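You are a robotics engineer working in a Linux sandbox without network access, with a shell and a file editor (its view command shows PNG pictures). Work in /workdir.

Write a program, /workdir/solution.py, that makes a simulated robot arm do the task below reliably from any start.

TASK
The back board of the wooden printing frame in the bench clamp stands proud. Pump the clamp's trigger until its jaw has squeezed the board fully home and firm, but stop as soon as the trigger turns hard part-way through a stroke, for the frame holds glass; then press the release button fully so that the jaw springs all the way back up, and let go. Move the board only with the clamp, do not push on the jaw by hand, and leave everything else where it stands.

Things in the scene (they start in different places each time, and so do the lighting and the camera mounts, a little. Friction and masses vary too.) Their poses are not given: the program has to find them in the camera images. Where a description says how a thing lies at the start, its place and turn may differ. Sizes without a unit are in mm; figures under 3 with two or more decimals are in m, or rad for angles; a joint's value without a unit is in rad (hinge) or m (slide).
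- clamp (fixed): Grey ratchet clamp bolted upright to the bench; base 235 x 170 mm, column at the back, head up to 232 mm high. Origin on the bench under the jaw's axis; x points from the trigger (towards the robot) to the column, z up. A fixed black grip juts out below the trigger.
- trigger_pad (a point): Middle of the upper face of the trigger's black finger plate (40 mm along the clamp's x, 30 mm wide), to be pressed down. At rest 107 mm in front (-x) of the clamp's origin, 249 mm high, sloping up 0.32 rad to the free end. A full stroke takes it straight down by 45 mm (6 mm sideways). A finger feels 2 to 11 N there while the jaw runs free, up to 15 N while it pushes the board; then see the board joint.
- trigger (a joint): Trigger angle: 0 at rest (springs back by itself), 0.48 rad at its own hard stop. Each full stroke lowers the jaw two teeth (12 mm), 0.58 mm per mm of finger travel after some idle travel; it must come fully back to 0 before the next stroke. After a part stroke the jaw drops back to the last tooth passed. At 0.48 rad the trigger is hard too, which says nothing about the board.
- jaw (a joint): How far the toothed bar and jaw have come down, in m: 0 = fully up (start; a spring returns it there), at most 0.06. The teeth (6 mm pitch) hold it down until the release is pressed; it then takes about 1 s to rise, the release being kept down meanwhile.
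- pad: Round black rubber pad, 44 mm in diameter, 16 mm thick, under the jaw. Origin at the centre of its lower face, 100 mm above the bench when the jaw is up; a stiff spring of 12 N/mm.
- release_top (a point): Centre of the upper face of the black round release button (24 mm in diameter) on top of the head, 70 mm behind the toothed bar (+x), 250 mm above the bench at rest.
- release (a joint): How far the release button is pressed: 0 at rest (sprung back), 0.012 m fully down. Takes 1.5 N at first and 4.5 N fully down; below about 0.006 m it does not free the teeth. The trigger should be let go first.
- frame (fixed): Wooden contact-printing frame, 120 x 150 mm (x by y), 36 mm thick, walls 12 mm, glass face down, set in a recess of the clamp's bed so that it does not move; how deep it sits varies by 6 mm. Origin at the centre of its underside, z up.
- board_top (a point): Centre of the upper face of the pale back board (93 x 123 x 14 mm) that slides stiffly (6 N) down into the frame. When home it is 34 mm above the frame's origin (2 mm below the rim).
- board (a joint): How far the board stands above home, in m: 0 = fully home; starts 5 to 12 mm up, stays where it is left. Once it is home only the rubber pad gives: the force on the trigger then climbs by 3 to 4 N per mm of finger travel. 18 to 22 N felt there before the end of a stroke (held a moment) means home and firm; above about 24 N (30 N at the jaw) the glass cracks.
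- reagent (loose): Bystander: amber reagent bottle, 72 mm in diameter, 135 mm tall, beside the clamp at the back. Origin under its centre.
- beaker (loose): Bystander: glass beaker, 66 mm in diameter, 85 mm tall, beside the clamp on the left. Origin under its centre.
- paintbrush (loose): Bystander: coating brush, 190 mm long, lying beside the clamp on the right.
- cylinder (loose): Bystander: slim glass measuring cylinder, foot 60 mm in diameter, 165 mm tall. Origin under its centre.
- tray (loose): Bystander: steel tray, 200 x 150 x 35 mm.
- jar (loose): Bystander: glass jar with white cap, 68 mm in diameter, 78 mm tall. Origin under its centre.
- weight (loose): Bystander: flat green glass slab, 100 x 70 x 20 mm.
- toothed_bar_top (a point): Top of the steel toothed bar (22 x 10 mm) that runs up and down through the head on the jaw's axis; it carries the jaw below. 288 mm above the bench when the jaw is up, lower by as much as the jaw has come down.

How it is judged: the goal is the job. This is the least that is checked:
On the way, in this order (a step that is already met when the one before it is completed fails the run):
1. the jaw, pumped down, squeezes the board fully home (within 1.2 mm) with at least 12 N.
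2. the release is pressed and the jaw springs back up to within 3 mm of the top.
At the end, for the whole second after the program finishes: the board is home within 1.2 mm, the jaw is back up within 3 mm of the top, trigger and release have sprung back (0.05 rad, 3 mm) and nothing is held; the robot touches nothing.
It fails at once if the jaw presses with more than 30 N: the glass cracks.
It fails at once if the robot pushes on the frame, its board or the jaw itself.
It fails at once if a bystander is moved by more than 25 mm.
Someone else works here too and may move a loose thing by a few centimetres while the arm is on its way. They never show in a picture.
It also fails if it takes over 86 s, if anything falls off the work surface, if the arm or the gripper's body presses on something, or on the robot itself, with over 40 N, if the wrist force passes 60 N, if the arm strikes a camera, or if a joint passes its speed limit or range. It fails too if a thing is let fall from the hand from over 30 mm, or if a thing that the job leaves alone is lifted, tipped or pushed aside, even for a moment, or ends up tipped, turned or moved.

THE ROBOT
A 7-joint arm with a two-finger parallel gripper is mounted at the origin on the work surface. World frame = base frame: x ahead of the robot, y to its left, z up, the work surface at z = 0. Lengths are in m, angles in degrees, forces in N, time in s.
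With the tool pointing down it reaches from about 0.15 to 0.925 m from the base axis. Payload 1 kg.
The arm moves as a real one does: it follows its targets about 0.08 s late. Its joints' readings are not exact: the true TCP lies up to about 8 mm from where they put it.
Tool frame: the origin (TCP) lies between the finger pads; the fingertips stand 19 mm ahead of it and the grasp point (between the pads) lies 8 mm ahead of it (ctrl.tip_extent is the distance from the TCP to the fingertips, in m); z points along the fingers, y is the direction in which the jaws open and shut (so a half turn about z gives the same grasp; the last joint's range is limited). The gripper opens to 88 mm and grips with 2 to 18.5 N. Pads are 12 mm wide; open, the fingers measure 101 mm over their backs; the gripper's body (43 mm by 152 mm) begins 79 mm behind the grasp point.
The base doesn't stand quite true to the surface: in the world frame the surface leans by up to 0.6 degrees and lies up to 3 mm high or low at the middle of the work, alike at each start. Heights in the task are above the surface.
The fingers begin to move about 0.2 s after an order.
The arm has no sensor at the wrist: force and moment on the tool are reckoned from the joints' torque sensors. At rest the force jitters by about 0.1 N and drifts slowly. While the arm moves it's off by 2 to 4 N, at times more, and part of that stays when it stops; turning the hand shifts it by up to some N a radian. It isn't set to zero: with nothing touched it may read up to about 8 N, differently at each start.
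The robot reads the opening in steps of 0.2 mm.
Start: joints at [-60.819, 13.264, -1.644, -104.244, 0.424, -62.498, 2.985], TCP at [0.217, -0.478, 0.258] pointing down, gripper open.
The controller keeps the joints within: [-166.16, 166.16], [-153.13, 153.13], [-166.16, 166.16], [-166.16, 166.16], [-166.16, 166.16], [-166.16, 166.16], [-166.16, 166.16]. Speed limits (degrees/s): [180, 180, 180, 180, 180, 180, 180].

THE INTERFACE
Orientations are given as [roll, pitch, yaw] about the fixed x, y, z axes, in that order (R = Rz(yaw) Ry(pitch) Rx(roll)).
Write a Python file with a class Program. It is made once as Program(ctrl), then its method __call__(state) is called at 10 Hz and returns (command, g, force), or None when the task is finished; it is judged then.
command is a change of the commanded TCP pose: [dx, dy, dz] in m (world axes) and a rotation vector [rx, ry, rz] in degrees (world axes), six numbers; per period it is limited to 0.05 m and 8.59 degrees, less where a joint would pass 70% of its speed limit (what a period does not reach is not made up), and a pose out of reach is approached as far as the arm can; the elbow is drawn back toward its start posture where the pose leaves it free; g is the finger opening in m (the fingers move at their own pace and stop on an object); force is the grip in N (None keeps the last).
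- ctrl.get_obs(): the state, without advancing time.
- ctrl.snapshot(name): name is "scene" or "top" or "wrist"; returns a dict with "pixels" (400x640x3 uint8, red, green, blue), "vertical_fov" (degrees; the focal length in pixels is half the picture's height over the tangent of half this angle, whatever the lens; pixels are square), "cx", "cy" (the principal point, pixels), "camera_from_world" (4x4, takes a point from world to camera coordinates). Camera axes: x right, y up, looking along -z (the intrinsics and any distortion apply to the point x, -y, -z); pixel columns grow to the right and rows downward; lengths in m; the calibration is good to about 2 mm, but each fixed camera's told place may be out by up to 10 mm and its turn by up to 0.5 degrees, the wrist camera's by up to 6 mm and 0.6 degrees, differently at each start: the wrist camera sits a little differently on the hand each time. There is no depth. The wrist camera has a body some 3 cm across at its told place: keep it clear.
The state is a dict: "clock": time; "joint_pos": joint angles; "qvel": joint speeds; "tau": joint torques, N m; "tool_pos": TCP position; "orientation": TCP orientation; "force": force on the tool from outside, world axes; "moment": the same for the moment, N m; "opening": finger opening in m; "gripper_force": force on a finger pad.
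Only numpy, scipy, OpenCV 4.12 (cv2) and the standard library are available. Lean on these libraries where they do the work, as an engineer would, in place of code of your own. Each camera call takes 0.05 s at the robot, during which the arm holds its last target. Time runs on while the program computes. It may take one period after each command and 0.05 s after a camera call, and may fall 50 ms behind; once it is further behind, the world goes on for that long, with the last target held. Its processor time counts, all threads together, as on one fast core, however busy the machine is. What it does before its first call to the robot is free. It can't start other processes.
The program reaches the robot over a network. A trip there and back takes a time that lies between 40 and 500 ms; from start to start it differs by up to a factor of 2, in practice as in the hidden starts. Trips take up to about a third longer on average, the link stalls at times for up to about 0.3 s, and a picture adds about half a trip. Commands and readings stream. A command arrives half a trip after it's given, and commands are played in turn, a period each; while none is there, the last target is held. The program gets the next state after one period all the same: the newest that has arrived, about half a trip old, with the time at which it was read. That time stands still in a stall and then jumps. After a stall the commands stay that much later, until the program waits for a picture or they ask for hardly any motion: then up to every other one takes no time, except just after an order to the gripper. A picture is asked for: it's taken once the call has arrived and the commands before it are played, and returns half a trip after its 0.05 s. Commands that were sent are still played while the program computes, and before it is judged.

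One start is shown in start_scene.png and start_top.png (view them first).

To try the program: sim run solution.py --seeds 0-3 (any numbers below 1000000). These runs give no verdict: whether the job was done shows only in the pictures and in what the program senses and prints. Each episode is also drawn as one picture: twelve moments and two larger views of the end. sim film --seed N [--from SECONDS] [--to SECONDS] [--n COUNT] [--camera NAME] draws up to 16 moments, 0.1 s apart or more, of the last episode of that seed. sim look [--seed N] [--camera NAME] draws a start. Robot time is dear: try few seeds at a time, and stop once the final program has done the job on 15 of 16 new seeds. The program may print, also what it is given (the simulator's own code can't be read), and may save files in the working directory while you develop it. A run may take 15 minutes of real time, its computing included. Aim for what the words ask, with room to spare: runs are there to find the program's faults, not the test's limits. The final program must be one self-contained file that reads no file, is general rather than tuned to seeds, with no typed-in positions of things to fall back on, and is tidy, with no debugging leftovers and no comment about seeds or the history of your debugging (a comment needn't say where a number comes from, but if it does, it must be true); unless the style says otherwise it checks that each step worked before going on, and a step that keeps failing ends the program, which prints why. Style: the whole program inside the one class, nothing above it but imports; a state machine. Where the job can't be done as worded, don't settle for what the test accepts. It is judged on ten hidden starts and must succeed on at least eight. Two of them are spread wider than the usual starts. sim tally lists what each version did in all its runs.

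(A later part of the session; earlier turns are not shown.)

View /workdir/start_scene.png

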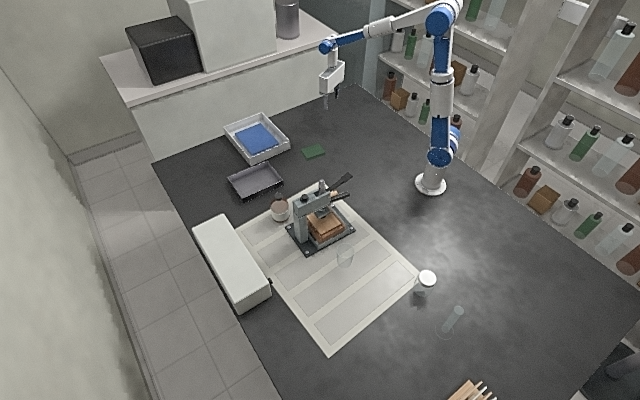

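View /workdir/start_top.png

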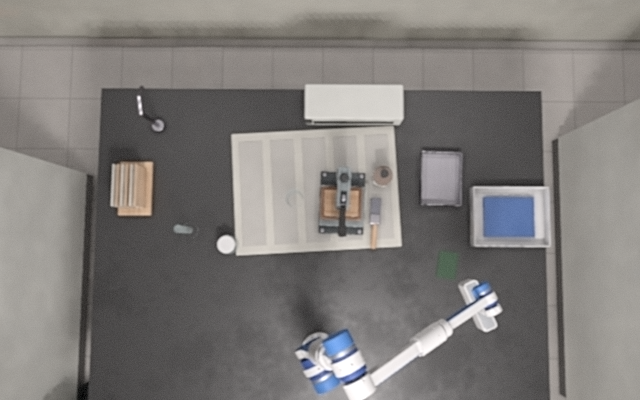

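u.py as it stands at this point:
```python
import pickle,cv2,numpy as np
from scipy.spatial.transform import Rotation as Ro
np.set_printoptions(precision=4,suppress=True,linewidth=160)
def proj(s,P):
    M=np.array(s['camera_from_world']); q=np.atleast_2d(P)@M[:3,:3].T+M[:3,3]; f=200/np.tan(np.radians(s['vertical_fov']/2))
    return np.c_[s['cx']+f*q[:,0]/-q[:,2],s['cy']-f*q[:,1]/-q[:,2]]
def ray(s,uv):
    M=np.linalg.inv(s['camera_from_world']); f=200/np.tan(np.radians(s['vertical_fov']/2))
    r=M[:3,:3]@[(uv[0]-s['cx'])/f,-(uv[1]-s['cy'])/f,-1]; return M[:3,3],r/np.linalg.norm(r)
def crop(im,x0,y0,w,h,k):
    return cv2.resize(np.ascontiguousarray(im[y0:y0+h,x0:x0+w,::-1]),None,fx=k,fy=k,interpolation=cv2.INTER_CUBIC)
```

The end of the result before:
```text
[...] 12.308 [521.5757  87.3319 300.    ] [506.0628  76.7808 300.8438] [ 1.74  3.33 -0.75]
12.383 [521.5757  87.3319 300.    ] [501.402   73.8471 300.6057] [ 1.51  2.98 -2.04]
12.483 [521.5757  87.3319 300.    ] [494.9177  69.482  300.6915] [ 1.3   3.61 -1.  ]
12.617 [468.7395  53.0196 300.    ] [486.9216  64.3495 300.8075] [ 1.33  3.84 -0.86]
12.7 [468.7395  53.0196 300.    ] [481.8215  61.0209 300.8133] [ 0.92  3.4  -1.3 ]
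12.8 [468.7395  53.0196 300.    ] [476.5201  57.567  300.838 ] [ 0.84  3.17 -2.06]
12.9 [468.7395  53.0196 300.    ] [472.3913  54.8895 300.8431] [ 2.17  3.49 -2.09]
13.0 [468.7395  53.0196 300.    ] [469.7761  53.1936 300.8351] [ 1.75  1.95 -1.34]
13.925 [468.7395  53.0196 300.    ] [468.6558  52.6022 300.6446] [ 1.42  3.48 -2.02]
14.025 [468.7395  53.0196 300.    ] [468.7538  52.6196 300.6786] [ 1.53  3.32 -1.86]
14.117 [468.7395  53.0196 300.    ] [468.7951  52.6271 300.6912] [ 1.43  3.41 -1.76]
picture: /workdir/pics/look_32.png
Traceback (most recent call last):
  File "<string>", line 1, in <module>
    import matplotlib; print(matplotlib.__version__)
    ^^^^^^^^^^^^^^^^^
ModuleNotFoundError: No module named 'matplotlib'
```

```bash
cd /workdir; python3 -c "
from u import *
ims=[cv2.imread(f'pics/look_{i}.png')[90:290,190:450] for i in range(9,33)]
cv2.imwrite('m.png',np.vstack([np.hstack(ims[i:i+6]) for i in range(0,24,6)]))
P,L=pickle.load(open('d/p1.pkl','rb'))
im=P[3][1]['pixels']; print(im[238:256,280:300].mean(2).astype(int))
for n,p in dict(base=(280,80),frame=(272,120),board=(286,130),bed=(290,188),head=(325,25),bolt=(273,61),mat=(240,100)).items(): print(n,im[p[1],p[0]])
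"
```

View /workdir/m.png

```text
[[178 177 179 173 174 174 173 178 180 175 180 174 176 177 177 178 178 172 171 167]
 [185 184 182 182 179 178 175 177 174 174 178 174 177 177 178 180 179 177 169 168]
 [180 177 180 177 180 178 175 172 178 179 176 178 179 177 183 182 176 171 169 167]
 [143 139 147 158 174 183 184 185 182 180 182 179 185 187 187 169 147 141 141 141]
 [103 100  97 124 160 187 186 181 181 180 183 182 181 186 177 146 115 100  99  99]
 [ 94  95  94 100 131 157 159 156 158 169 186 169 135 130 126 104  88  85  87  91]
 [ 98 101  94  92  86  96  91  93  96 143 181 140  66  39  63  78  85  87  87  90]
 [103 103  97  95  44  31  28  22  41 116 175 123  30   3  46  89  87  93  95  89]
 [100 100 103  79  34  14  23   3  31  99 147  92  27  27  61  84  96  89  91  88]
 [100 100  96  72  31  16  23  18  24  55  96  44  17  35  68  90  86  90  96  82]
 [102 104  85  64  22  29  29  22  18  19  31  25  11  51  79  89  89  92  89  91]
 [104  98  89  52   9  25  36  36  28  42  27  27  26  46  89  87  86  87  93  87]
 [ 98 102  72  35  26  32  34  32  21  19  34  33  21  58  85  83  85  83  83  87]
 [104 100  63  24  26  29  35  31  34  21  31  29  38  61  88  86  83  88  85  83]
 [ 95  89  49  23  30  35  16  22  37  25  34  23  27  61  86  85  82  87  87  88]
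 [ 96  80  32  17  28  19  29  30  33  34  24  19  41  78  81  84  84  77  84  86]
 [ 91  64  25  16  23  34  19  23  29  43  34  30  52  80  85  83  83  85  87  82]
 [ 98  48  26  30  31  31  30  19  22  33  36  22  49  82  91  84  81  82  88  76]]
base [73 74 77]
frame [139 106  88]
board [169 141 112]
bed [119 119 123]
head [118 119 124]
bolt [138 139 142]
mat [165 161 157]
```

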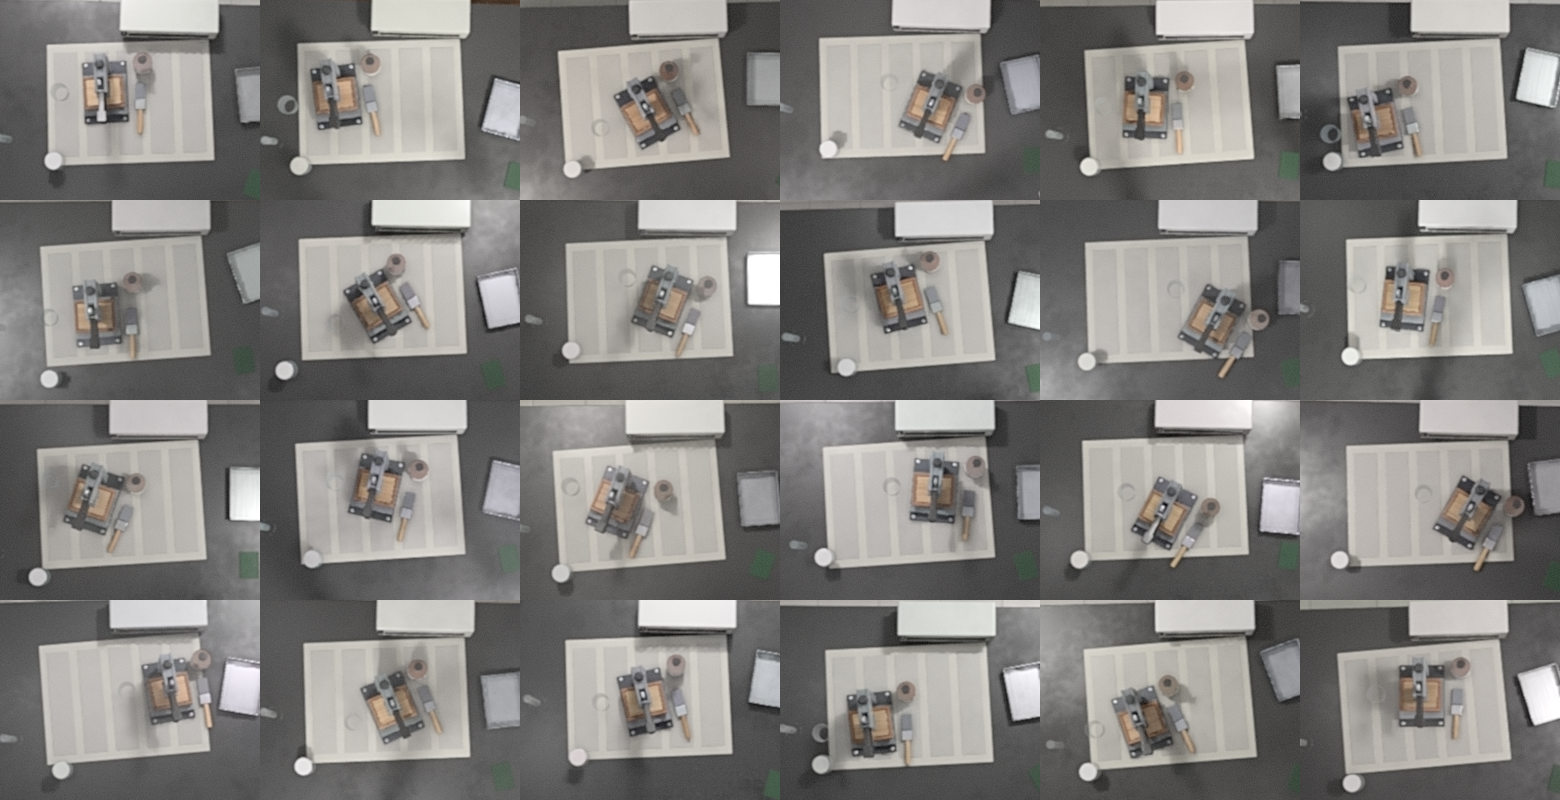

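```bash
cd /workdir; cat > core.py <<'E'
import cv2
import numpy as np
from scipy import ndimage
from scipy.spatial.transform import Rotation


class Program:
    """Pump a ratchet clamp until the board is home and firm, then release it."""

    # Clamp geometry in the clamp's own frame (m).
    BOLTS = np.array([[0.1115, 0.07, 0.017], [0.1115, -0.07, 0.017],
                      [-0.0985, 0.07, 0.017], [-0.0985, -0.07, 0.017]])
    COLLAR = np.array([0.0705, 0.0, 0.236])     # dark ring around the release button
    COLLAR_RADIUS = 0.018
    BUTTON = np.array([0.07, 0.0, 0.25])
    BAR_TOP = np.array([0.0, 0.0, 0.288])
    PIVOT = np.array([-0.018, 0.0, 0.2142])     # the trigger's hinge
    LEVER = 0.0955                              # hinge to the middle of the finger plate
    REST_ANGLE = 0.373                          # of that line above the horizontal (rad)
    # Upper faces from the bottom up: x from, x to, half width, height, colour.
    FACES = [(-0.110, 0.125, 0.085, 0.010, (72, 74, 78)),
             (-0.078, 0.070, 0.082, 0.035, (120, 120, 126)),
             (-0.060, 0.060, 0.075, 0.064, (145, 105, 85)),
             (-0.047, 0.047, 0.062, 0.070, (185, 150, 115)),
             (-0.023, 0.111, 0.020, 0.232, (120, 121, 127)),
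             (0.055, 0.085, 0.015, 0.245, (70, 70, 70)),
             (-0.088, 0.029, 0.010, 0.230, (72, 72, 72)),
             (-0.126, -0.088, 0.015, 0.249, (72, 72, 72))]

    TILT = 15.0
    SURVEY = np.array([-0.105, 0.0, 0.37])
    PERIOD = 0.1

    def __init__(self, ctrl):
        self.ctrl = ctrl
        self.obs = ctrl.get_obs()
        self.edge = np.array([-0.006, 0.0, ctrl.tip_extent])
        self.position = np.array(self.obs["tool_pos"], float)
        self.attitude = self.tool_attitude()

    # ---------------------------------------------------------------- motion

    def tool_attitude(self):
        return Rotation.from_euler("xyz", self.obs["orientation"], degrees=True)

    def step_to(self, position, attitude):
        command = np.r_[position - self.position,
                        (attitude * self.attitude.inv()).as_rotvec(degrees=True)]
        self.position, self.attitude = position, attitude
        return command

    def glide(self, position, attitude, speed):
        start, facing = self.position, self.attitude
        turn = (attitude * facing.inv()).as_rotvec()
        seconds = max(np.linalg.norm(position - start) / speed, np.linalg.norm(turn) / 0.8, 0.5)
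        for u in np.linspace(0, 1, int(np.ceil(seconds / self.PERIOD)) + 1)[1:]:
            u = u * u * (3 - 2 * u)
            yield self.step_to(start + u * (position - start), Rotation.from_rotvec(u * turn) * facing)

    def hold(self, periods):
        for _ in range(periods):
            yield np.zeros(6)

    def work_attitude(self):
        return self.heading * Rotation.from_euler("y", -self.TILT, degrees=True) \
            * Rotation.from_euler("x", 180, degrees=True)

    def tcp_for(self, point):
        return self.origin + self.heading.apply(point) - self.work_attitude().apply(self.edge)

    def move_tip(self, point, speed=0.12):
        yield from self.glide(self.tcp_for(point), self.work_attitude(), speed)

    def tip(self):
        world = self.obs["tool_pos"] + self.tool_attitude().apply(self.edge)
        return self.heading.inv().apply(world - self.origin)

    def arc(self, travel):
        angle = self.REST_ANGLE - travel / self.LEVER
        return self.PIVOT + self.LEVER * np.array([-np.cos(angle), 0.0, np.sin(angle)])

    # ---------------------------------------------------------------- vision

    @staticmethod
    def camera(shot):
        """Intrinsic matrix and camera-from-world transform in OpenCV's convention."""
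        focal = shot["pixels"].shape[0] / 2 / np.tan(np.radians(shot["vertical_fov"]) / 2)
        matrix = np.array([[focal, 0, shot["cx"] - 0.5], [0, focal, shot["cy"] - 0.5], [0, 0, 1]])
        return matrix, np.diag([1.0, -1.0, -1.0, 1.0]) @ np.asarray(shot["camera_from_world"])

    def project(self, shot, points):
        matrix, view = self.camera(shot)
        seen = (np.asarray(points) @ view[:3, :3].T + view[:3, 3]) @ matrix.T
        return seen[..., :2] / seen[..., 2:]

    def on_plane(self, shot, pixel, height):
        matrix, view = self.camera(shot)
        pose = np.linalg.inv(view)
        ray = pose[:3, :3] @ np.linalg.solve(matrix, np.r_[pixel, 1.0])
        return pose[:3, 3] + ray * (height - pose[2, 3]) / ray[2]

    @staticmethod
    def sample(image, pixels):
        return ndimage.map_coordinates(image, [pixels[..., 1], pixels[..., 0]], order=1, mode="nearest")

    @staticmethod
    def grey(shot):
        return shot["pixels"].astype(np.float32).mean(axis=2)

    @staticmethod
    def grey_and_wood(pixels):
        pixels = pixels.astype(np.float32)
        return np.dstack([pixels.mean(axis=2), 1.5 * (pixels[..., 0] - pixels[..., 2])])

    def sketch(self, shot, origin, heading, corner, size):
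        """Paint the clamp as the camera would see it; returns the patch and its mask."""
        fine = 4
        canvas = np.zeros((size * fine, size * fine, 4), np.uint8)

        def pixels(points):
            seen = self.project(shot, origin + heading.apply(points))
            return np.round((seen - corner + 0.5) * fine - 0.5).astype(np.int32)

        for index, (x0, x1, half, z, colour) in enumerate(self.FACES):
            outline = pixels([[x0, -half, z], [x1, -half, z], [x1, half, z], [x0, half, z]])
            cv2.fillConvexPoly(canvas, outline, (*colour, 255))
            if index == 0:
                for bolt in pixels(self.BOLTS):
                    cv2.circle(canvas, bolt.tolist(), 2 * fine, (160, 160, 165, 255), -1)
        patch = cv2.resize(canvas, (size, size), interpolation=cv2.INTER_AREA)
        return self.grey_and_wood(patch[..., :3]), (patch[..., 3] == 255).astype(np.uint8)

    def find_clamp(self, shot):
        """Match sketches of the clamp around the wood-coloured spots of an overhead picture."""
        half, slack = 48, 10
        reach = half + slack
        image = self.grey_and_wood(shot["pixels"])
        wood = cv2.GaussianBlur(image[..., 1], (0, 0), 10)
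        peaks = np.argwhere(wood == ndimage.maximum_filter(wood, 21))
        peaks = sorted(peaks, key=lambda peak: -wood[tuple(peak)])[:4]
        padded = cv2.copyMakeBorder(image, reach, reach, reach, reach, cv2.BORDER_REPLICATE)
        best = (0.0, None, None)
        for row, column in peaks:
            spot = np.array([column, row])
            origin = self.on_plane(shot, spot, 0.07) * [1, 1, 0]
            window = padded[row:row + 2 * reach, column:column + 2 * reach]
            for turn in np.radians(np.arange(-90, 91, 4)):
                heading = Rotation.from_euler("z", np.arctan2(origin[1], origin[0]) + turn)
                patch, mask = self.sketch(shot, origin, heading, spot - half, 2 * half)
                scores = cv2.matchTemplate(window, patch, cv2.TM_CCOEFF_NORMED, mask=mask)
                _, score, _, place = cv2.minMaxLoc(np.nan_to_num(scores, posinf=0, neginf=0))
                if score > best[0]:
                    best = (score, self.on_plane(shot, spot + place - slack, 0.07) * [1, 1, 0], heading)
        return best

    def find_bolts(self, shot):
        """Pixels of the base's four bright bolts, and the contrast of the faintest."""
        image = np.log(self.grey(shot) + 10)
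        core = cv2.GaussianBlur(image, (0, 0), 1.8)
        ring = np.zeros((13, 13), np.uint8)
        cv2.circle(ring, (6, 6), 6, 1)
        contrast = core - ndimage.percentile_filter(image, 70, footprint=ring)
        shifts = np.mgrid[-0.04:0.0401:0.002, -0.04:0.0401:0.002, 0:1].reshape(3, -1).T
        turns = Rotation.from_euler("z", np.arange(-12, 12.1, 1.0), degrees=True) * self.heading
        patterns = self.BOLTS @ turns.as_matrix().transpose(0, 2, 1)
        guesses = self.project(shot, self.origin + patterns[:, None] + shifts[:, None]).reshape(-1, 4, 2)
        scores = self.sample(cv2.dilate(contrast, np.ones((3, 3))), guesses).clip(max=0.4).sum(axis=1)
        guess = guesses[np.argmax(scores)]
        bolts = np.array([self.fit_outline(image, pixel, self.circle(3.9), 4, -1)[0] for pixel in guess])
        return bolts, self.sample(contrast, bolts).min()

    @staticmethod
    def circle(radius):
        angles = np.linspace(0, 2 * np.pi, 48, endpoint=False)
        return radius * np.c_[np.cos(angles), np.sin(angles)]

    def fit_outline(self, image, centre, outline, reach, sign):
        """Shift a round outline to where the picture steps up (sign 1) or down (-1) outwards."""
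        image = cv2.GaussianBlur(image, (0, 0), 0.8)
        outward = outline / np.linalg.norm(outline, axis=1, keepdims=True)
        for span, pitch in ((reach, 0.5), (0.5, 0.1)):
            centres = centre + np.mgrid[-span:span + 1e-6:pitch, -span:span + 1e-6:pitch].reshape(2, -1).T
            rim = centres[:, None] + outline
            steps = sign * (self.sample(image, rim + outward) - self.sample(image, rim - outward))
            scores = np.tanh(steps / 0.3).mean(axis=1)
            centre = centres[np.argmax(scores)]
        return centre, scores.max()

    def find_fingertip(self, shot):
        """Where the far end of the shut black finger pads is, in the camera's frame."""
        matrix, view = self.camera(shot)
        told = self.obs["tool_pos"] + self.tool_attitude().apply([0.006, 0.0, self.ctrl.tip_extent])
        column, row = np.round(self.project(shot, told)).astype(int)
        left, top = column - 35, row - 25
        window = cv2.GaussianBlur(self.grey(shot), (0, 0), 0.8)[top:top + 75, left:left + 65]
        black = np.percentile(window, 2)
        labels, count = ndimage.label(window < black + 0.35 * (np.percentile(window, 25) - black) + 4)
        rows, columns = np.nonzero(labels == np.argmax(np.bincount(labels.ravel())[1:]) + 1)
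        end = rows <= rows.min() + 4
        pixel = np.array([left + (columns[end].min() + columns[end].max()) / 2, top + rows.min() - 0.5])
        told = view[:3, :3] @ told + view[:3, 3]
        ray = np.linalg.solve(matrix, np.r_[pixel, 1.0])
        self.dbg_tip = pixel
        return told, ray * (ray @ told) / (ray @ ray)

    def locate(self, shot):
        """Fix the clamp's frame relative to the fingertips from one wrist picture."""
        matrix, view = self.camera(shot)
        bolts, bolt_contrast = self.find_bolts(shot)
        ground = np.array([self.on_plane(shot, pixel, self.BOLTS[0, 2]) for pixel in bolts])
        along = ground[:2].mean(axis=0) - ground[2:].mean(axis=0)
        heading = Rotation.from_euler("z", np.arctan2(along[1], along[0]))
        origin = ground.mean(axis=0) - heading.apply(self.BOLTS.mean(axis=0))
        rim = self.COLLAR + np.c_[self.circle(self.COLLAR_RADIUS), np.zeros(48)]
        guess = self.project(shot, origin + heading.apply(self.COLLAR))
        outline = self.project(shot, origin + heading.apply(rim)) - guess
        collar, collar_contrast = self.fit_outline(np.log(self.grey(shot) + 10), guess, outline, 12, 1)
        model, seen = np.vstack([self.BOLTS, self.COLLAR]), np.vstack([bolts, collar])
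        turn = (Rotation.from_matrix(view[:3, :3]) * heading).as_rotvec().reshape(3, 1)
        shift = (view[:3, :3] @ origin + view[:3, 3]).reshape(3, 1)
        turn, shift = cv2.solvePnPRefineLM(model, seen, matrix, None, turn, shift)
        misfit = np.abs(cv2.projectPoints(model, turn, shift, matrix, None)[0][:, 0] - seen).max()
        camera_from_clamp = Rotation.from_rotvec(turn.ravel())
        yaw_pitch_roll = (Rotation.from_matrix(view[:3, :3]).inv() * camera_from_clamp).as_euler("ZYX")
        told, pads = self.find_fingertip(shot)
        self.dbg = dict(seen=seen, bolt=bolt_contrast, collar=collar_contrast, misfit=misfit, ypr=np.degrees(yaw_pitch_roll), tip=self.dbg_tip, dtip=(pads-told)*1000, outline=outline, o0=origin)
        self.heading = Rotation.from_euler("z", yaw_pitch_roll[0])
        self.origin = view[:3, :3].T @ (told - view[:3, 3]) \
            - self.heading.apply(camera_from_clamp.inv().apply(pads - shift.ravel()))
        return True
E
cat > t1.py <<'E'
from u import *
from core import Program
import time
P,L=pickle.load(open('d/p1.pkl','rb'))
p=Program.__new__(Program); out=[]
for i in list(range(1,7))+list(range(9,33)):
    s=dict(P[0][1]); s['pixels']=cv2.imread(f'pics/look_{i}.png')[...,::-1].copy()
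    t=time.process_time(); sc,o,h=p.find_clamp(s); print(i,round(sc,2),o,h.as_rotvec(degrees=True)[2].round(),round(time.process_time()-t,2))
    im=cv2.resize(s['pixels'][...,::-1],None,fx=2,fy=2)
    q=p.project(s,o+h.apply(np.vstack([p.BOLTS,p.COLLAR])))*2+.5
    for a in q: cv2.circle(im,np.round(a).astype(int).tolist(),2,(0,0,255),-1)
    x,y=q[:4].mean(0).astype(int); out.append(im[y-100:y+100,x-100:x+100])
cv2.imwrite('m.png',np.vstack([np.hstack(out[i:i+6]) for i in range(0,30,6)]))
class C: tip_extent=.019
p.ctrl=C
for k in (2,3,8):
    p.obs=P[k][2]; p.origin=np.array([.6,.14,0]); p.heading=Ro.from_euler('z',30,degrees=True)
    t=time.process_time();p.locate(P[k][1]); p.dbg.pop('outline'); print(p.dbg,p.origin,time.process_time()-t)
E
python3 t1.py
```

View /workdir/m.png

```text
1 0.8 [0.6067 0.1309 0.    ] 34.0 7.34
2 0.75 [ 0.5235 -0.1399  0.    ] -53.0 7.33
3 0.68 [ 0.5729 -0.0749  0.    ] -14.0 7.34
4 0.78 [ 0.6107 -0.0388  0.    ] -41.0 7.34
5 0.78 [0.5645 0.0615 0.    ] 1.0 7.41
6 0.76 [ 0.5864 -0.1415  0.    ] -11.0 7.22
9 0.65 [0.6247 0.1012 0.    ] 4.0 7.3
10 0.76 [0.612  0.2084 0.    ] 5.0 7.25
11 0.69 [0.5491 0.0287 0.    ] 29.0 7.3
12 0.8 [ 0.5656 -0.0673  0.    ] -25.0 7.43
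13 0.79 [0.5654 0.102  0.    ] -3.0 7.43
14 0.7 [0.5122 0.2093 0.    ] 8.0 7.37
15 0.39 [0.5665 0.7058 0.    ] 101.0 7.39
16 0.68 [0.5718 0.0541 0.    ] 28.0 7.34
17 0.64 [ 0.5884 -0.0383  0.    ] -21.0 7.26
18 0.59 [0.6012 0.0425 0.    ] 15.0 7.32
19 0.69 [ 0.5089 -0.1359  0.    ] -29.0 7.23
20 0.7 [0.6024 0.1015 0.    ] -8.0 7.37
21 0.8 [0.596  0.1495 0.    ] -19.0 7.36
22 0.76 [0.6387 0.0567 0.    ] -12.0 7.31
23 0.54 [0.5883 0.1385 0.    ] -23.0 7.37
24 0.47 [ 0.6288 -0.065   0.    ] -5.0 7.37
25 0.71 [0.5455 0.0361 0.    ] -30.0 7.53
26 0.69 [ 0.5461 -0.1184  0.    ] -30.0 7.28
27 0.49 [0.6479 0.6959 0.    ] -42.0 7.27
28 0.73 [0.5671 0.0063 0.    ] 23.0 7.23
29 0.59 [0.5897 0.0243 0.    ] 13.0 7.35
30 0.67 [0.5073 0.1505 0.    ] 7.0 7.32
31 0.64 [0.5139 0.1137 0.    ] 18.0 7.36
32 0.72 [0.6123 0.0386 0.    ] -2.0 7.41
{'seen': array([[279.2667,  69.7808],
       [360.6744,  69.7236],
       [283.0152, 188.1339],
       [356.4194, 188.1262],
       [322.0578,  76.7197]]), 'bolt': np.float32(0.411969), 'collar': np.float32(0.4634073), 'misfit': np.float64(0.1380336747115507), 'ypr': array([32.9693,  0.5593,  0.0295]), 'tip': array([288.5, 244.5]), 'dtip': array([-4.1941,  4.6763, -1.2259]), 'o0': array([0.6088, 0.1239, 0.    ])} [ 0.618   0.1245 -0.0051] 0.1956181109999875
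{'seen': array([[272.7138,  60.7873],
       [368.8715,  60.9906],
       [277.6782, 199.5094],
       [363.021 , 199.6746],
       [323.8577,  62.9531]]), 'bolt': np.float32(0.29137698), 'collar': np.float32(0.37864664), 'misfit': np.float64(0.11280090347415239), 'ypr': array([32.9214,  0.4462, -0.0531]), 'tip': array([288. , 245.5]), 'dtip': array([-4.5666,  5.196 , -1.3789]), 'o0': array([0.609 , 0.1239, 0.    ])} [ 0.6172  0.1241 -0.0061] 0.18698794799999519
{'seen': array([[274.3122,  97.451 ],
       [367.6973,  97.6713],
       [278.8344, 228.5443],
       [361.8647, 228.4955],
       [324.6059, 129.2974]]), 'bolt': np.float32(0.34379748), 'collar': np.float32(0.3843441), 'misfit': np.float64(0.2282289819778498), 'ypr': array([32.9285,  0.7915,  0.0738]), 'tip': array([288.5, 244.5]), 'dtip': array([-4.608 ,  4.4036, -1.2191]), 'o0': array([0.6092, 0.1242, 0.    ])} [ 0.6186  0.1243 -0.0061] 0.18637739600001169
```

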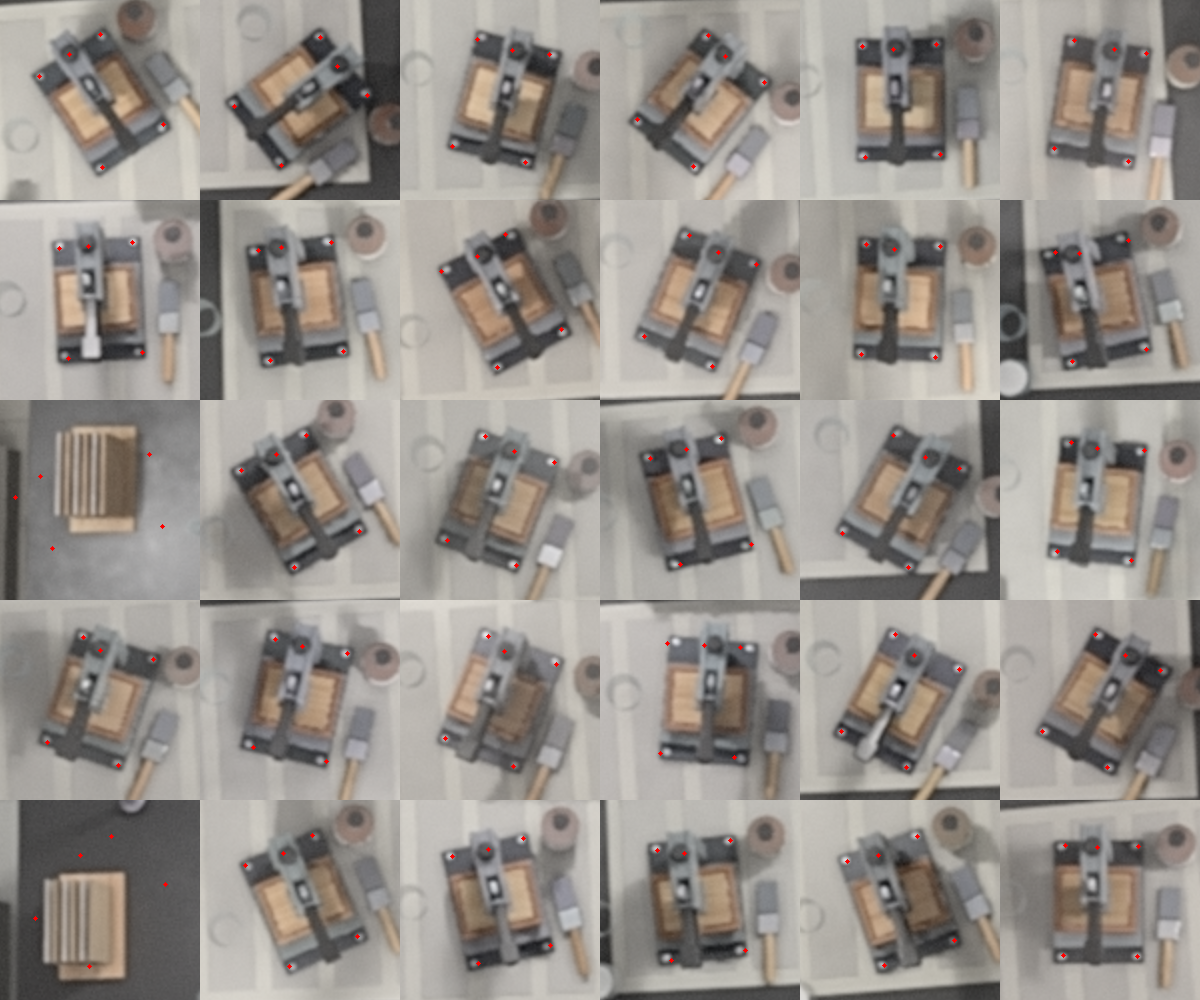

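```bash
cd /workdir; python3 - <<'E'
s=open('core.py').read()
a=s.index('    @staticmethod\n    def grey_and_wood'); b=s.index('    def find_bolts')
s=s[:a]+'''    @staticmethod
    def features(pixels):
        """Local contrast in brightness and in woodiness, which shadows hardly change."""
        pixels = np.log(pixels.astype(np.float32) + 10)
        both = cv2.merge([pixels[..., 1], 2 * (pixels[..., 0] - pixels[..., 2])])
        return cv2.GaussianBlur(both, (0, 0), 0.8) - cv2.blur(both, (15, 15))

    def sketch(self, shot, origin, heading, corner, size):
        """Paint the clamp, on a pale ground, as the camera would see it in a square patch."""
        fine = 3
        canvas = np.full((size * fine, size * fine, 3), 150, np.uint8)

        def pixels(points):
            seen = self.project(shot, origin + heading.apply(points))
            return np.round((seen - corner + 0.5) * fine - 0.5).astype(np.int32)

        for index, (x0, x1, half, z, colour) in enumerate(self.FACES):
            outline = pixels([[x0, -half, z], [x1, -half, z], [x1, half, z], [x0, half, z]])
            cv2.fillConvexPoly(canvas, outline, colour)
            if index == 0:
                for bolt in pixels(self.BOLTS):
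                    cv2.circle(canvas, bolt.tolist(), 2 * fine, (170, 170, 175), -1)
        return cv2.resize(canvas, (size, size), interpolation=cv2.INTER_AREA)

    def find_clamp(self, shot):
        """Match sketches of the clamp around the wood-coloured spots of an overhead picture."""
        half, slack = 42, 28
        reach = half + slack
        image = cv2.copyMakeBorder(self.features(shot["pixels"]), *[reach] * 4, cv2.BORDER_CONSTANT)

        def match(spot, turn):
            origin = self.on_plane(shot, spot, 0.07) * [1, 1, 0]
            heading = Rotation.from_euler("z", np.arctan2(origin[1], origin[0]) + np.radians(turn))
            patch = self.features(self.sketch(shot, origin, heading, spot - half, 2 * half))
            window = image[spot[1]:spot[1] + 2 * reach, spot[0]:spot[0] + 2 * reach]
            _, score, _, place = cv2.minMaxLoc(cv2.matchTemplate(window, patch, cv2.TM_CCOEFF_NORMED))
            return score, np.clip(spot + place - slack, 0, np.array(wood.shape[::-1]) - 1), turn, heading

        colour = shot["pixels"].astype(np.float32)
        wood = cv2.GaussianBlur(colour[..., 0] - colour[..., 2], (0, 0), 10)
        peaks = np.argwhere(wood == cv2.dilate(wood, np.ones((31, 31))))
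        peaks = sorted(peaks, key=lambda peak: -wood[tuple(peak)])[:4]
        _, spot, turn, _ = max((match(peak[::-1], turn) for peak in peaks for turn in range(-90, 91, 6)),
                               key=lambda found: found[0])
        score, spot, _, heading = max((match(spot, turn + extra) for extra in range(-6, 7)),
                                      key=lambda found: found[0])
        return score, self.on_plane(shot, spot, 0.07) * [1, 1, 0], heading

'''+s[b:]
open('core.py','w').write(s)
E
python3 t1.py | head -30
```

View /workdir/m.png

```text
1 0.75 [0.603 0.131 0.   ] 32.0 1.61
2 0.59 [ 0.5272 -0.14    0.    ] -53.0 1.6
3 0.72 [ 0.5727 -0.0822  0.    ] -15.0 1.66
4 0.72 [ 0.6107 -0.0388  0.    ] -40.0 1.68
5 0.69 [0.5645 0.0615 0.    ] -0.0 1.65
6 0.64 [ 0.5864 -0.1378  0.    ] -10.0 1.64
9 0.53 [0.6248 0.1049 0.    ] 4.0 1.65
10 0.56 [0.6121 0.212  0.    ] 7.0 1.64
11 0.69 [0.549 0.025 0.   ] 26.0 1.62
12 0.73 [ 0.5657 -0.0637  0.    ] -23.0 1.61
13 0.71 [0.5691 0.1056 0.    ] -3.0 1.6
14 0.56 [0.5123 0.2166 0.    ] 11.0 1.63
15 0.64 [0.5402 0.1391 0.    ] 2.0 1.65
16 0.69 [0.5719 0.0577 0.    ] 30.0 1.66
17 0.65 [ 0.5885 -0.0347  0.    ] -21.0 1.66
18 0.7 [0.6014 0.0536 0.    ] 13.0 1.67
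19 0.6 [ 0.5124 -0.1433  0.    ] -31.0 1.66
20 0.66 [0.6026 0.1089 0.    ] -7.0 1.66
21 0.67 [0.5997 0.1495 0.    ] -19.0 1.68
22 0.68 [0.6425 0.0603 0.    ] -14.0 1.69
23 0.54 [0.5883 0.1385 0.    ] -23.0 1.68
24 0.67 [ 0.6285 -0.0798  0.    ] -5.0 1.69
25 0.55 [0.5455 0.0361 0.    ] -29.0 1.69
26 0.67 [ 0.546  -0.1257  0.    ] -31.0 1.7
27 0.61 [ 0.6237 -0.1313  0.    ] 8.0 1.66
28 0.7 [0.567  0.0026 0.    ] 22.0 1.68
29 0.6 [0.5862 0.0317 0.    ] 11.0 1.71
30 0.63 [0.5074 0.1579 0.    ] 5.0 1.69
31 0.6 [0.5139 0.1137 0.    ] 18.0 1.68
32 0.65 [0.6123 0.0423 0.    ] -1.0 1.72
```

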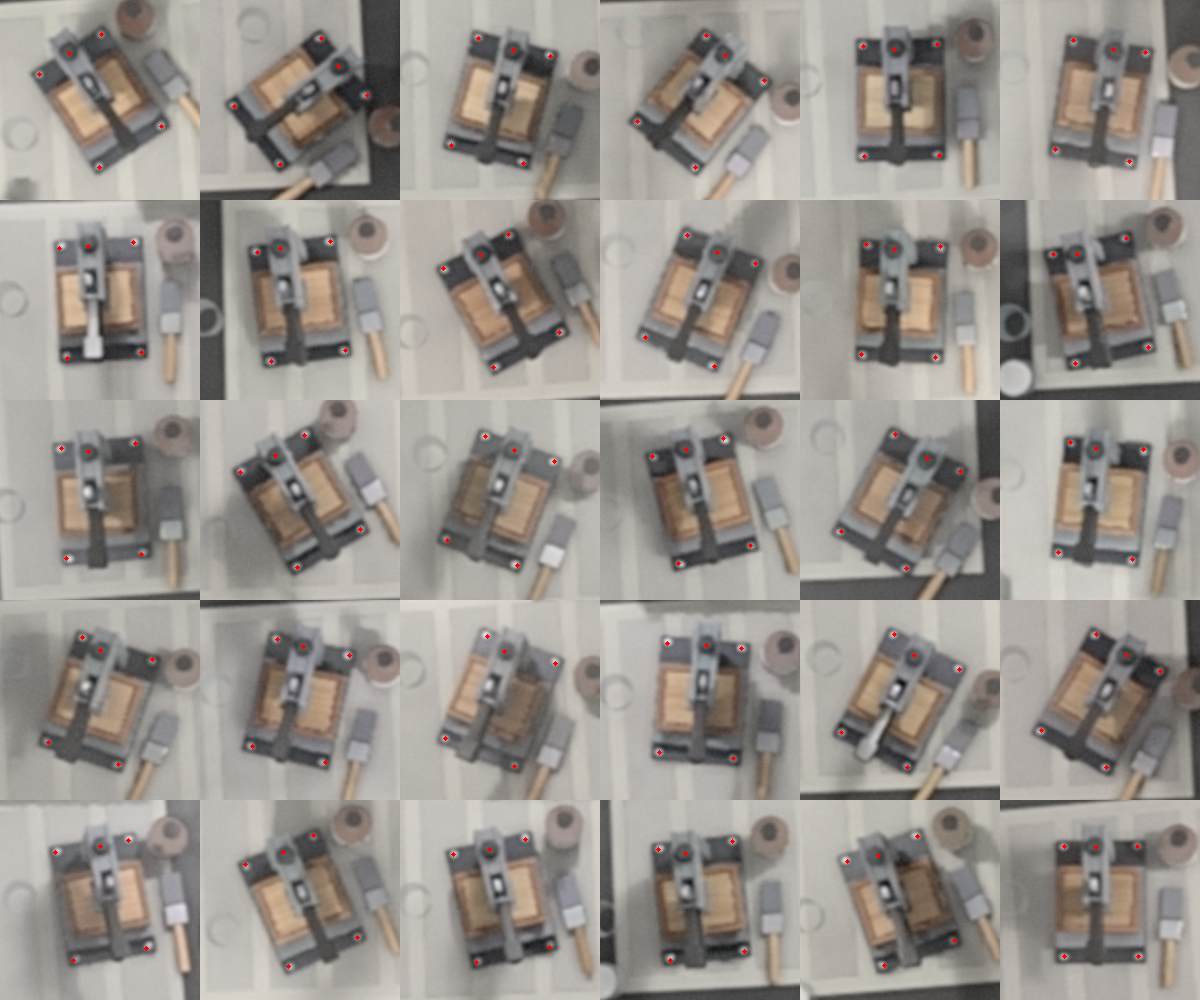

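```bash
cd /workdir; cat core.py > p2.py; cat >> p2.py <<'E'

    def force(self):
        return self.heading.inv().apply(self.obs['force'] - self.zero)
    def run(self):
        self.log=[]; self.pics=[]; self.tag='';self.s=0; self.zero=np.zeros(3)
        def snap(n='wrist'):
            s=self.ctrl.snapshot(n); self.obs=self.ctrl.get_obs(); self.pics.append((n,s,self.obs)); return s
        sc,self.origin,self.heading=self.find_clamp(snap('top')); print(sc,self.origin,self.obs['clock'])
        yield from self.glide(self.position+[0,0,.1],self.attitude,.2)
        yield from self.move_tip(self.SURVEY,.25)
        yield from self.hold(4)
        self.locate(snap()); self.dbg.pop('outline'); print(self.dbg,self.origin,self.obs['clock'])
        yield from self.move_tip(self.arc(-.012))
        yield from self.hold(4); snap()
        self.zero=self.obs['force']
        def go(to,v,lim=19):
            while abs(self.s-to)>1e-9:
                if to>self.s and self.force()[2]>lim: break
                self.s+=np.clip(to-self.s,-v*.1,v*.1)
                yield self.step_to(self.tcp_for(self.arc(self.s)),self.attitude)
        self.s=-.012; self.tag='1'
        yield from go(.038,.010); yield from go(.056,.002,17); stop=self.s; print(stop)
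        yield from self.hold(10)
        yield from go(-.012,.05); yield from self.hold(3); snap()
        self.tag='2'
        yield from go(stop-.002,.02,30); yield from self.hold(10)
        yield from go(-.012,.05); yield from self.hold(3); snap()
        self.tag='3'
        yield from go(.02,.02);yield from go(stop-.002,.003,17); yield from self.hold(10)
        yield from go(-.012,.05); yield from self.hold(3); snap()
        self.tag='4'
        yield from go(.018,.02);yield from go(stop-.002,.0015,16.5); yield from self.hold(15)
        yield from go(-.012,.05); yield from self.hold(3); snap()
        self.tag='m'
        yield from self.move_tip([-.1,0,.315]);yield from self.move_tip([.07,0,.315]);yield from self.move_tip([.07,0,.262])
        yield from self.hold(3); snap(); self.zero=self.obs['force']; self.tag='r'
        for z in np.arange(.262,.230,-.0005):
            if self.force()[2]>8: break
            self.s=.25-z
            yield self.step_to(self.tcp_for([.07,0,z]),self.attitude)
        yield from self.hold(15); self.tag='m'
        yield from self.move_tip([.07,0,.315]);yield from self.move_tip([-.1,0,.315]);yield from self.move_tip(self.arc(-.012)); yield from self.hold(3); snap()
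    def __call__(self,st):
        import pickle
        self.obs=st
        if not hasattr(self,'g'): self.g=self.run()
        c=next(self.g,None)
        self.log.append((self.tag,st['clock'],self.s,self.tip(),self.force(),st))
        if c is None or st['clock']>84:
            pickle.dump((self.pics,self.log),open('d/p2.pkl','wb')); return None
        return c,0.0,18.5
E
sim run p2.py --seeds 1
cat >> u.py <<'E'
def plot(series,xr,yr,W=1500,H=700,dx=5,dy=2):
    im=np.full((H,W,3),255,np.uint8); X=lambda x:int((x-xr[0])/(xr[1]-xr[0])*W); Y=lambda y:int(H-(y-yr[0])/(yr[1]-yr[0])*H)
    for x in np.arange(np.ceil(xr[0]/dx)*dx,xr[1],dx): cv2.line(im,(X(x),0),(X(x),H),(225,)*3); cv2.putText(im,'%g'%x,(X(x),H-4),0,.4,(0,0,0))
    for y in np.arange(np.ceil(yr[0]/dy)*dy,yr[1],dy): cv2.line(im,(0,Y(y)),(W,Y(y)),(225,)*3); cv2.putText(im,'%g'%y,(0,Y(y)),0,.4,(0,0,0))
    C=[(200,0,0),(0,150,0),(0,0,220),(200,0,200),(0,160,200),(90,90,90),(200,160,0)]
    for k,(x,y) in enumerate(series):
        p=np.array([(X(a),Y(b)) for a,b in zip(x,y)],np.int32)
        if len(p)==0: continue
        cv2.polylines(im,[p],False,C[k%7],1,cv2.LINE_AA)
        for q in p: cv2.circle(im,q.tolist(),2,C[k%7],-1)
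    return im
def trav(t): return (0.373-np.arctan2(t[...,2]-.2142,-.018-t[...,0]))*95.5
E
python3 -c "
from u import *
P,L=pickle.load(open('d/p2.pkl','rb'))
S=[];S2=[]
for g in '1234r':
  l=[a for a in L if a[0]==g]; t=np.array([a[3] for a in l]); f=np.array([a[4] for a in l]); x=trav(t) if g!='r' else 250-t[:,2]*1000
  S.append((x,f[:,2])); S2.append((x,f[:,0]))
cv2.imwrite('m.png',np.vstack([plot(S,(-14,54),(-3,26)),plot(S2,(-14,54),(-8,8),H=300)]))
ims=[s['pixels'][...,::-1] for n,s,o in P if n=='wrist']
cv2.imwrite('m2.png',np.vstack([np.hstack(ims[i:i+2]) for i in range(0,len(ims)-1,2)]))
"
```

View /workdir/m.png

View /workdir/m2.png

```text
seed 1: ran (63.7 s, 0.84 s of it while the program computed)
  peaks (forces smoothed over 0.04 s; joint_speed as a share of its limit): {'wrist_N': 25.49, 'joint_speed': 0.19}
  printed:
    0.748317301273346 [0.60300075 0.13099097 0.        ] 0.45
    {'seen': array([[276.10056339,  93.69251865],
           [353.81137286,  92.24515494],
           [277.6362338 , 209.74404347],
           [355.44306279, 208.72556319],
           [315.48449004,  55.43026993]]), 'bolt': np.float32(0.49395883), 'collar': np.float32(0.59357953), 'misfit': np.float64(0.27877028934864256), 'ypr': array([32.9964747 ,  0.80044844,  0.42270681]), 'tip': array([288. , 245.5]), 'dtip': array([-4.49774662,  5.22980146, -1.37798403]), 'o0': array([6.07914631e-01, 1.22882337e-01, 1.73472348e-17])} [ 0.62121495  0.1227867  -0.00367362] 5.275
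    0.050199999999999925
seed 1 drawn, picture: /workdir/pics/film_3_1.png
1 run
```

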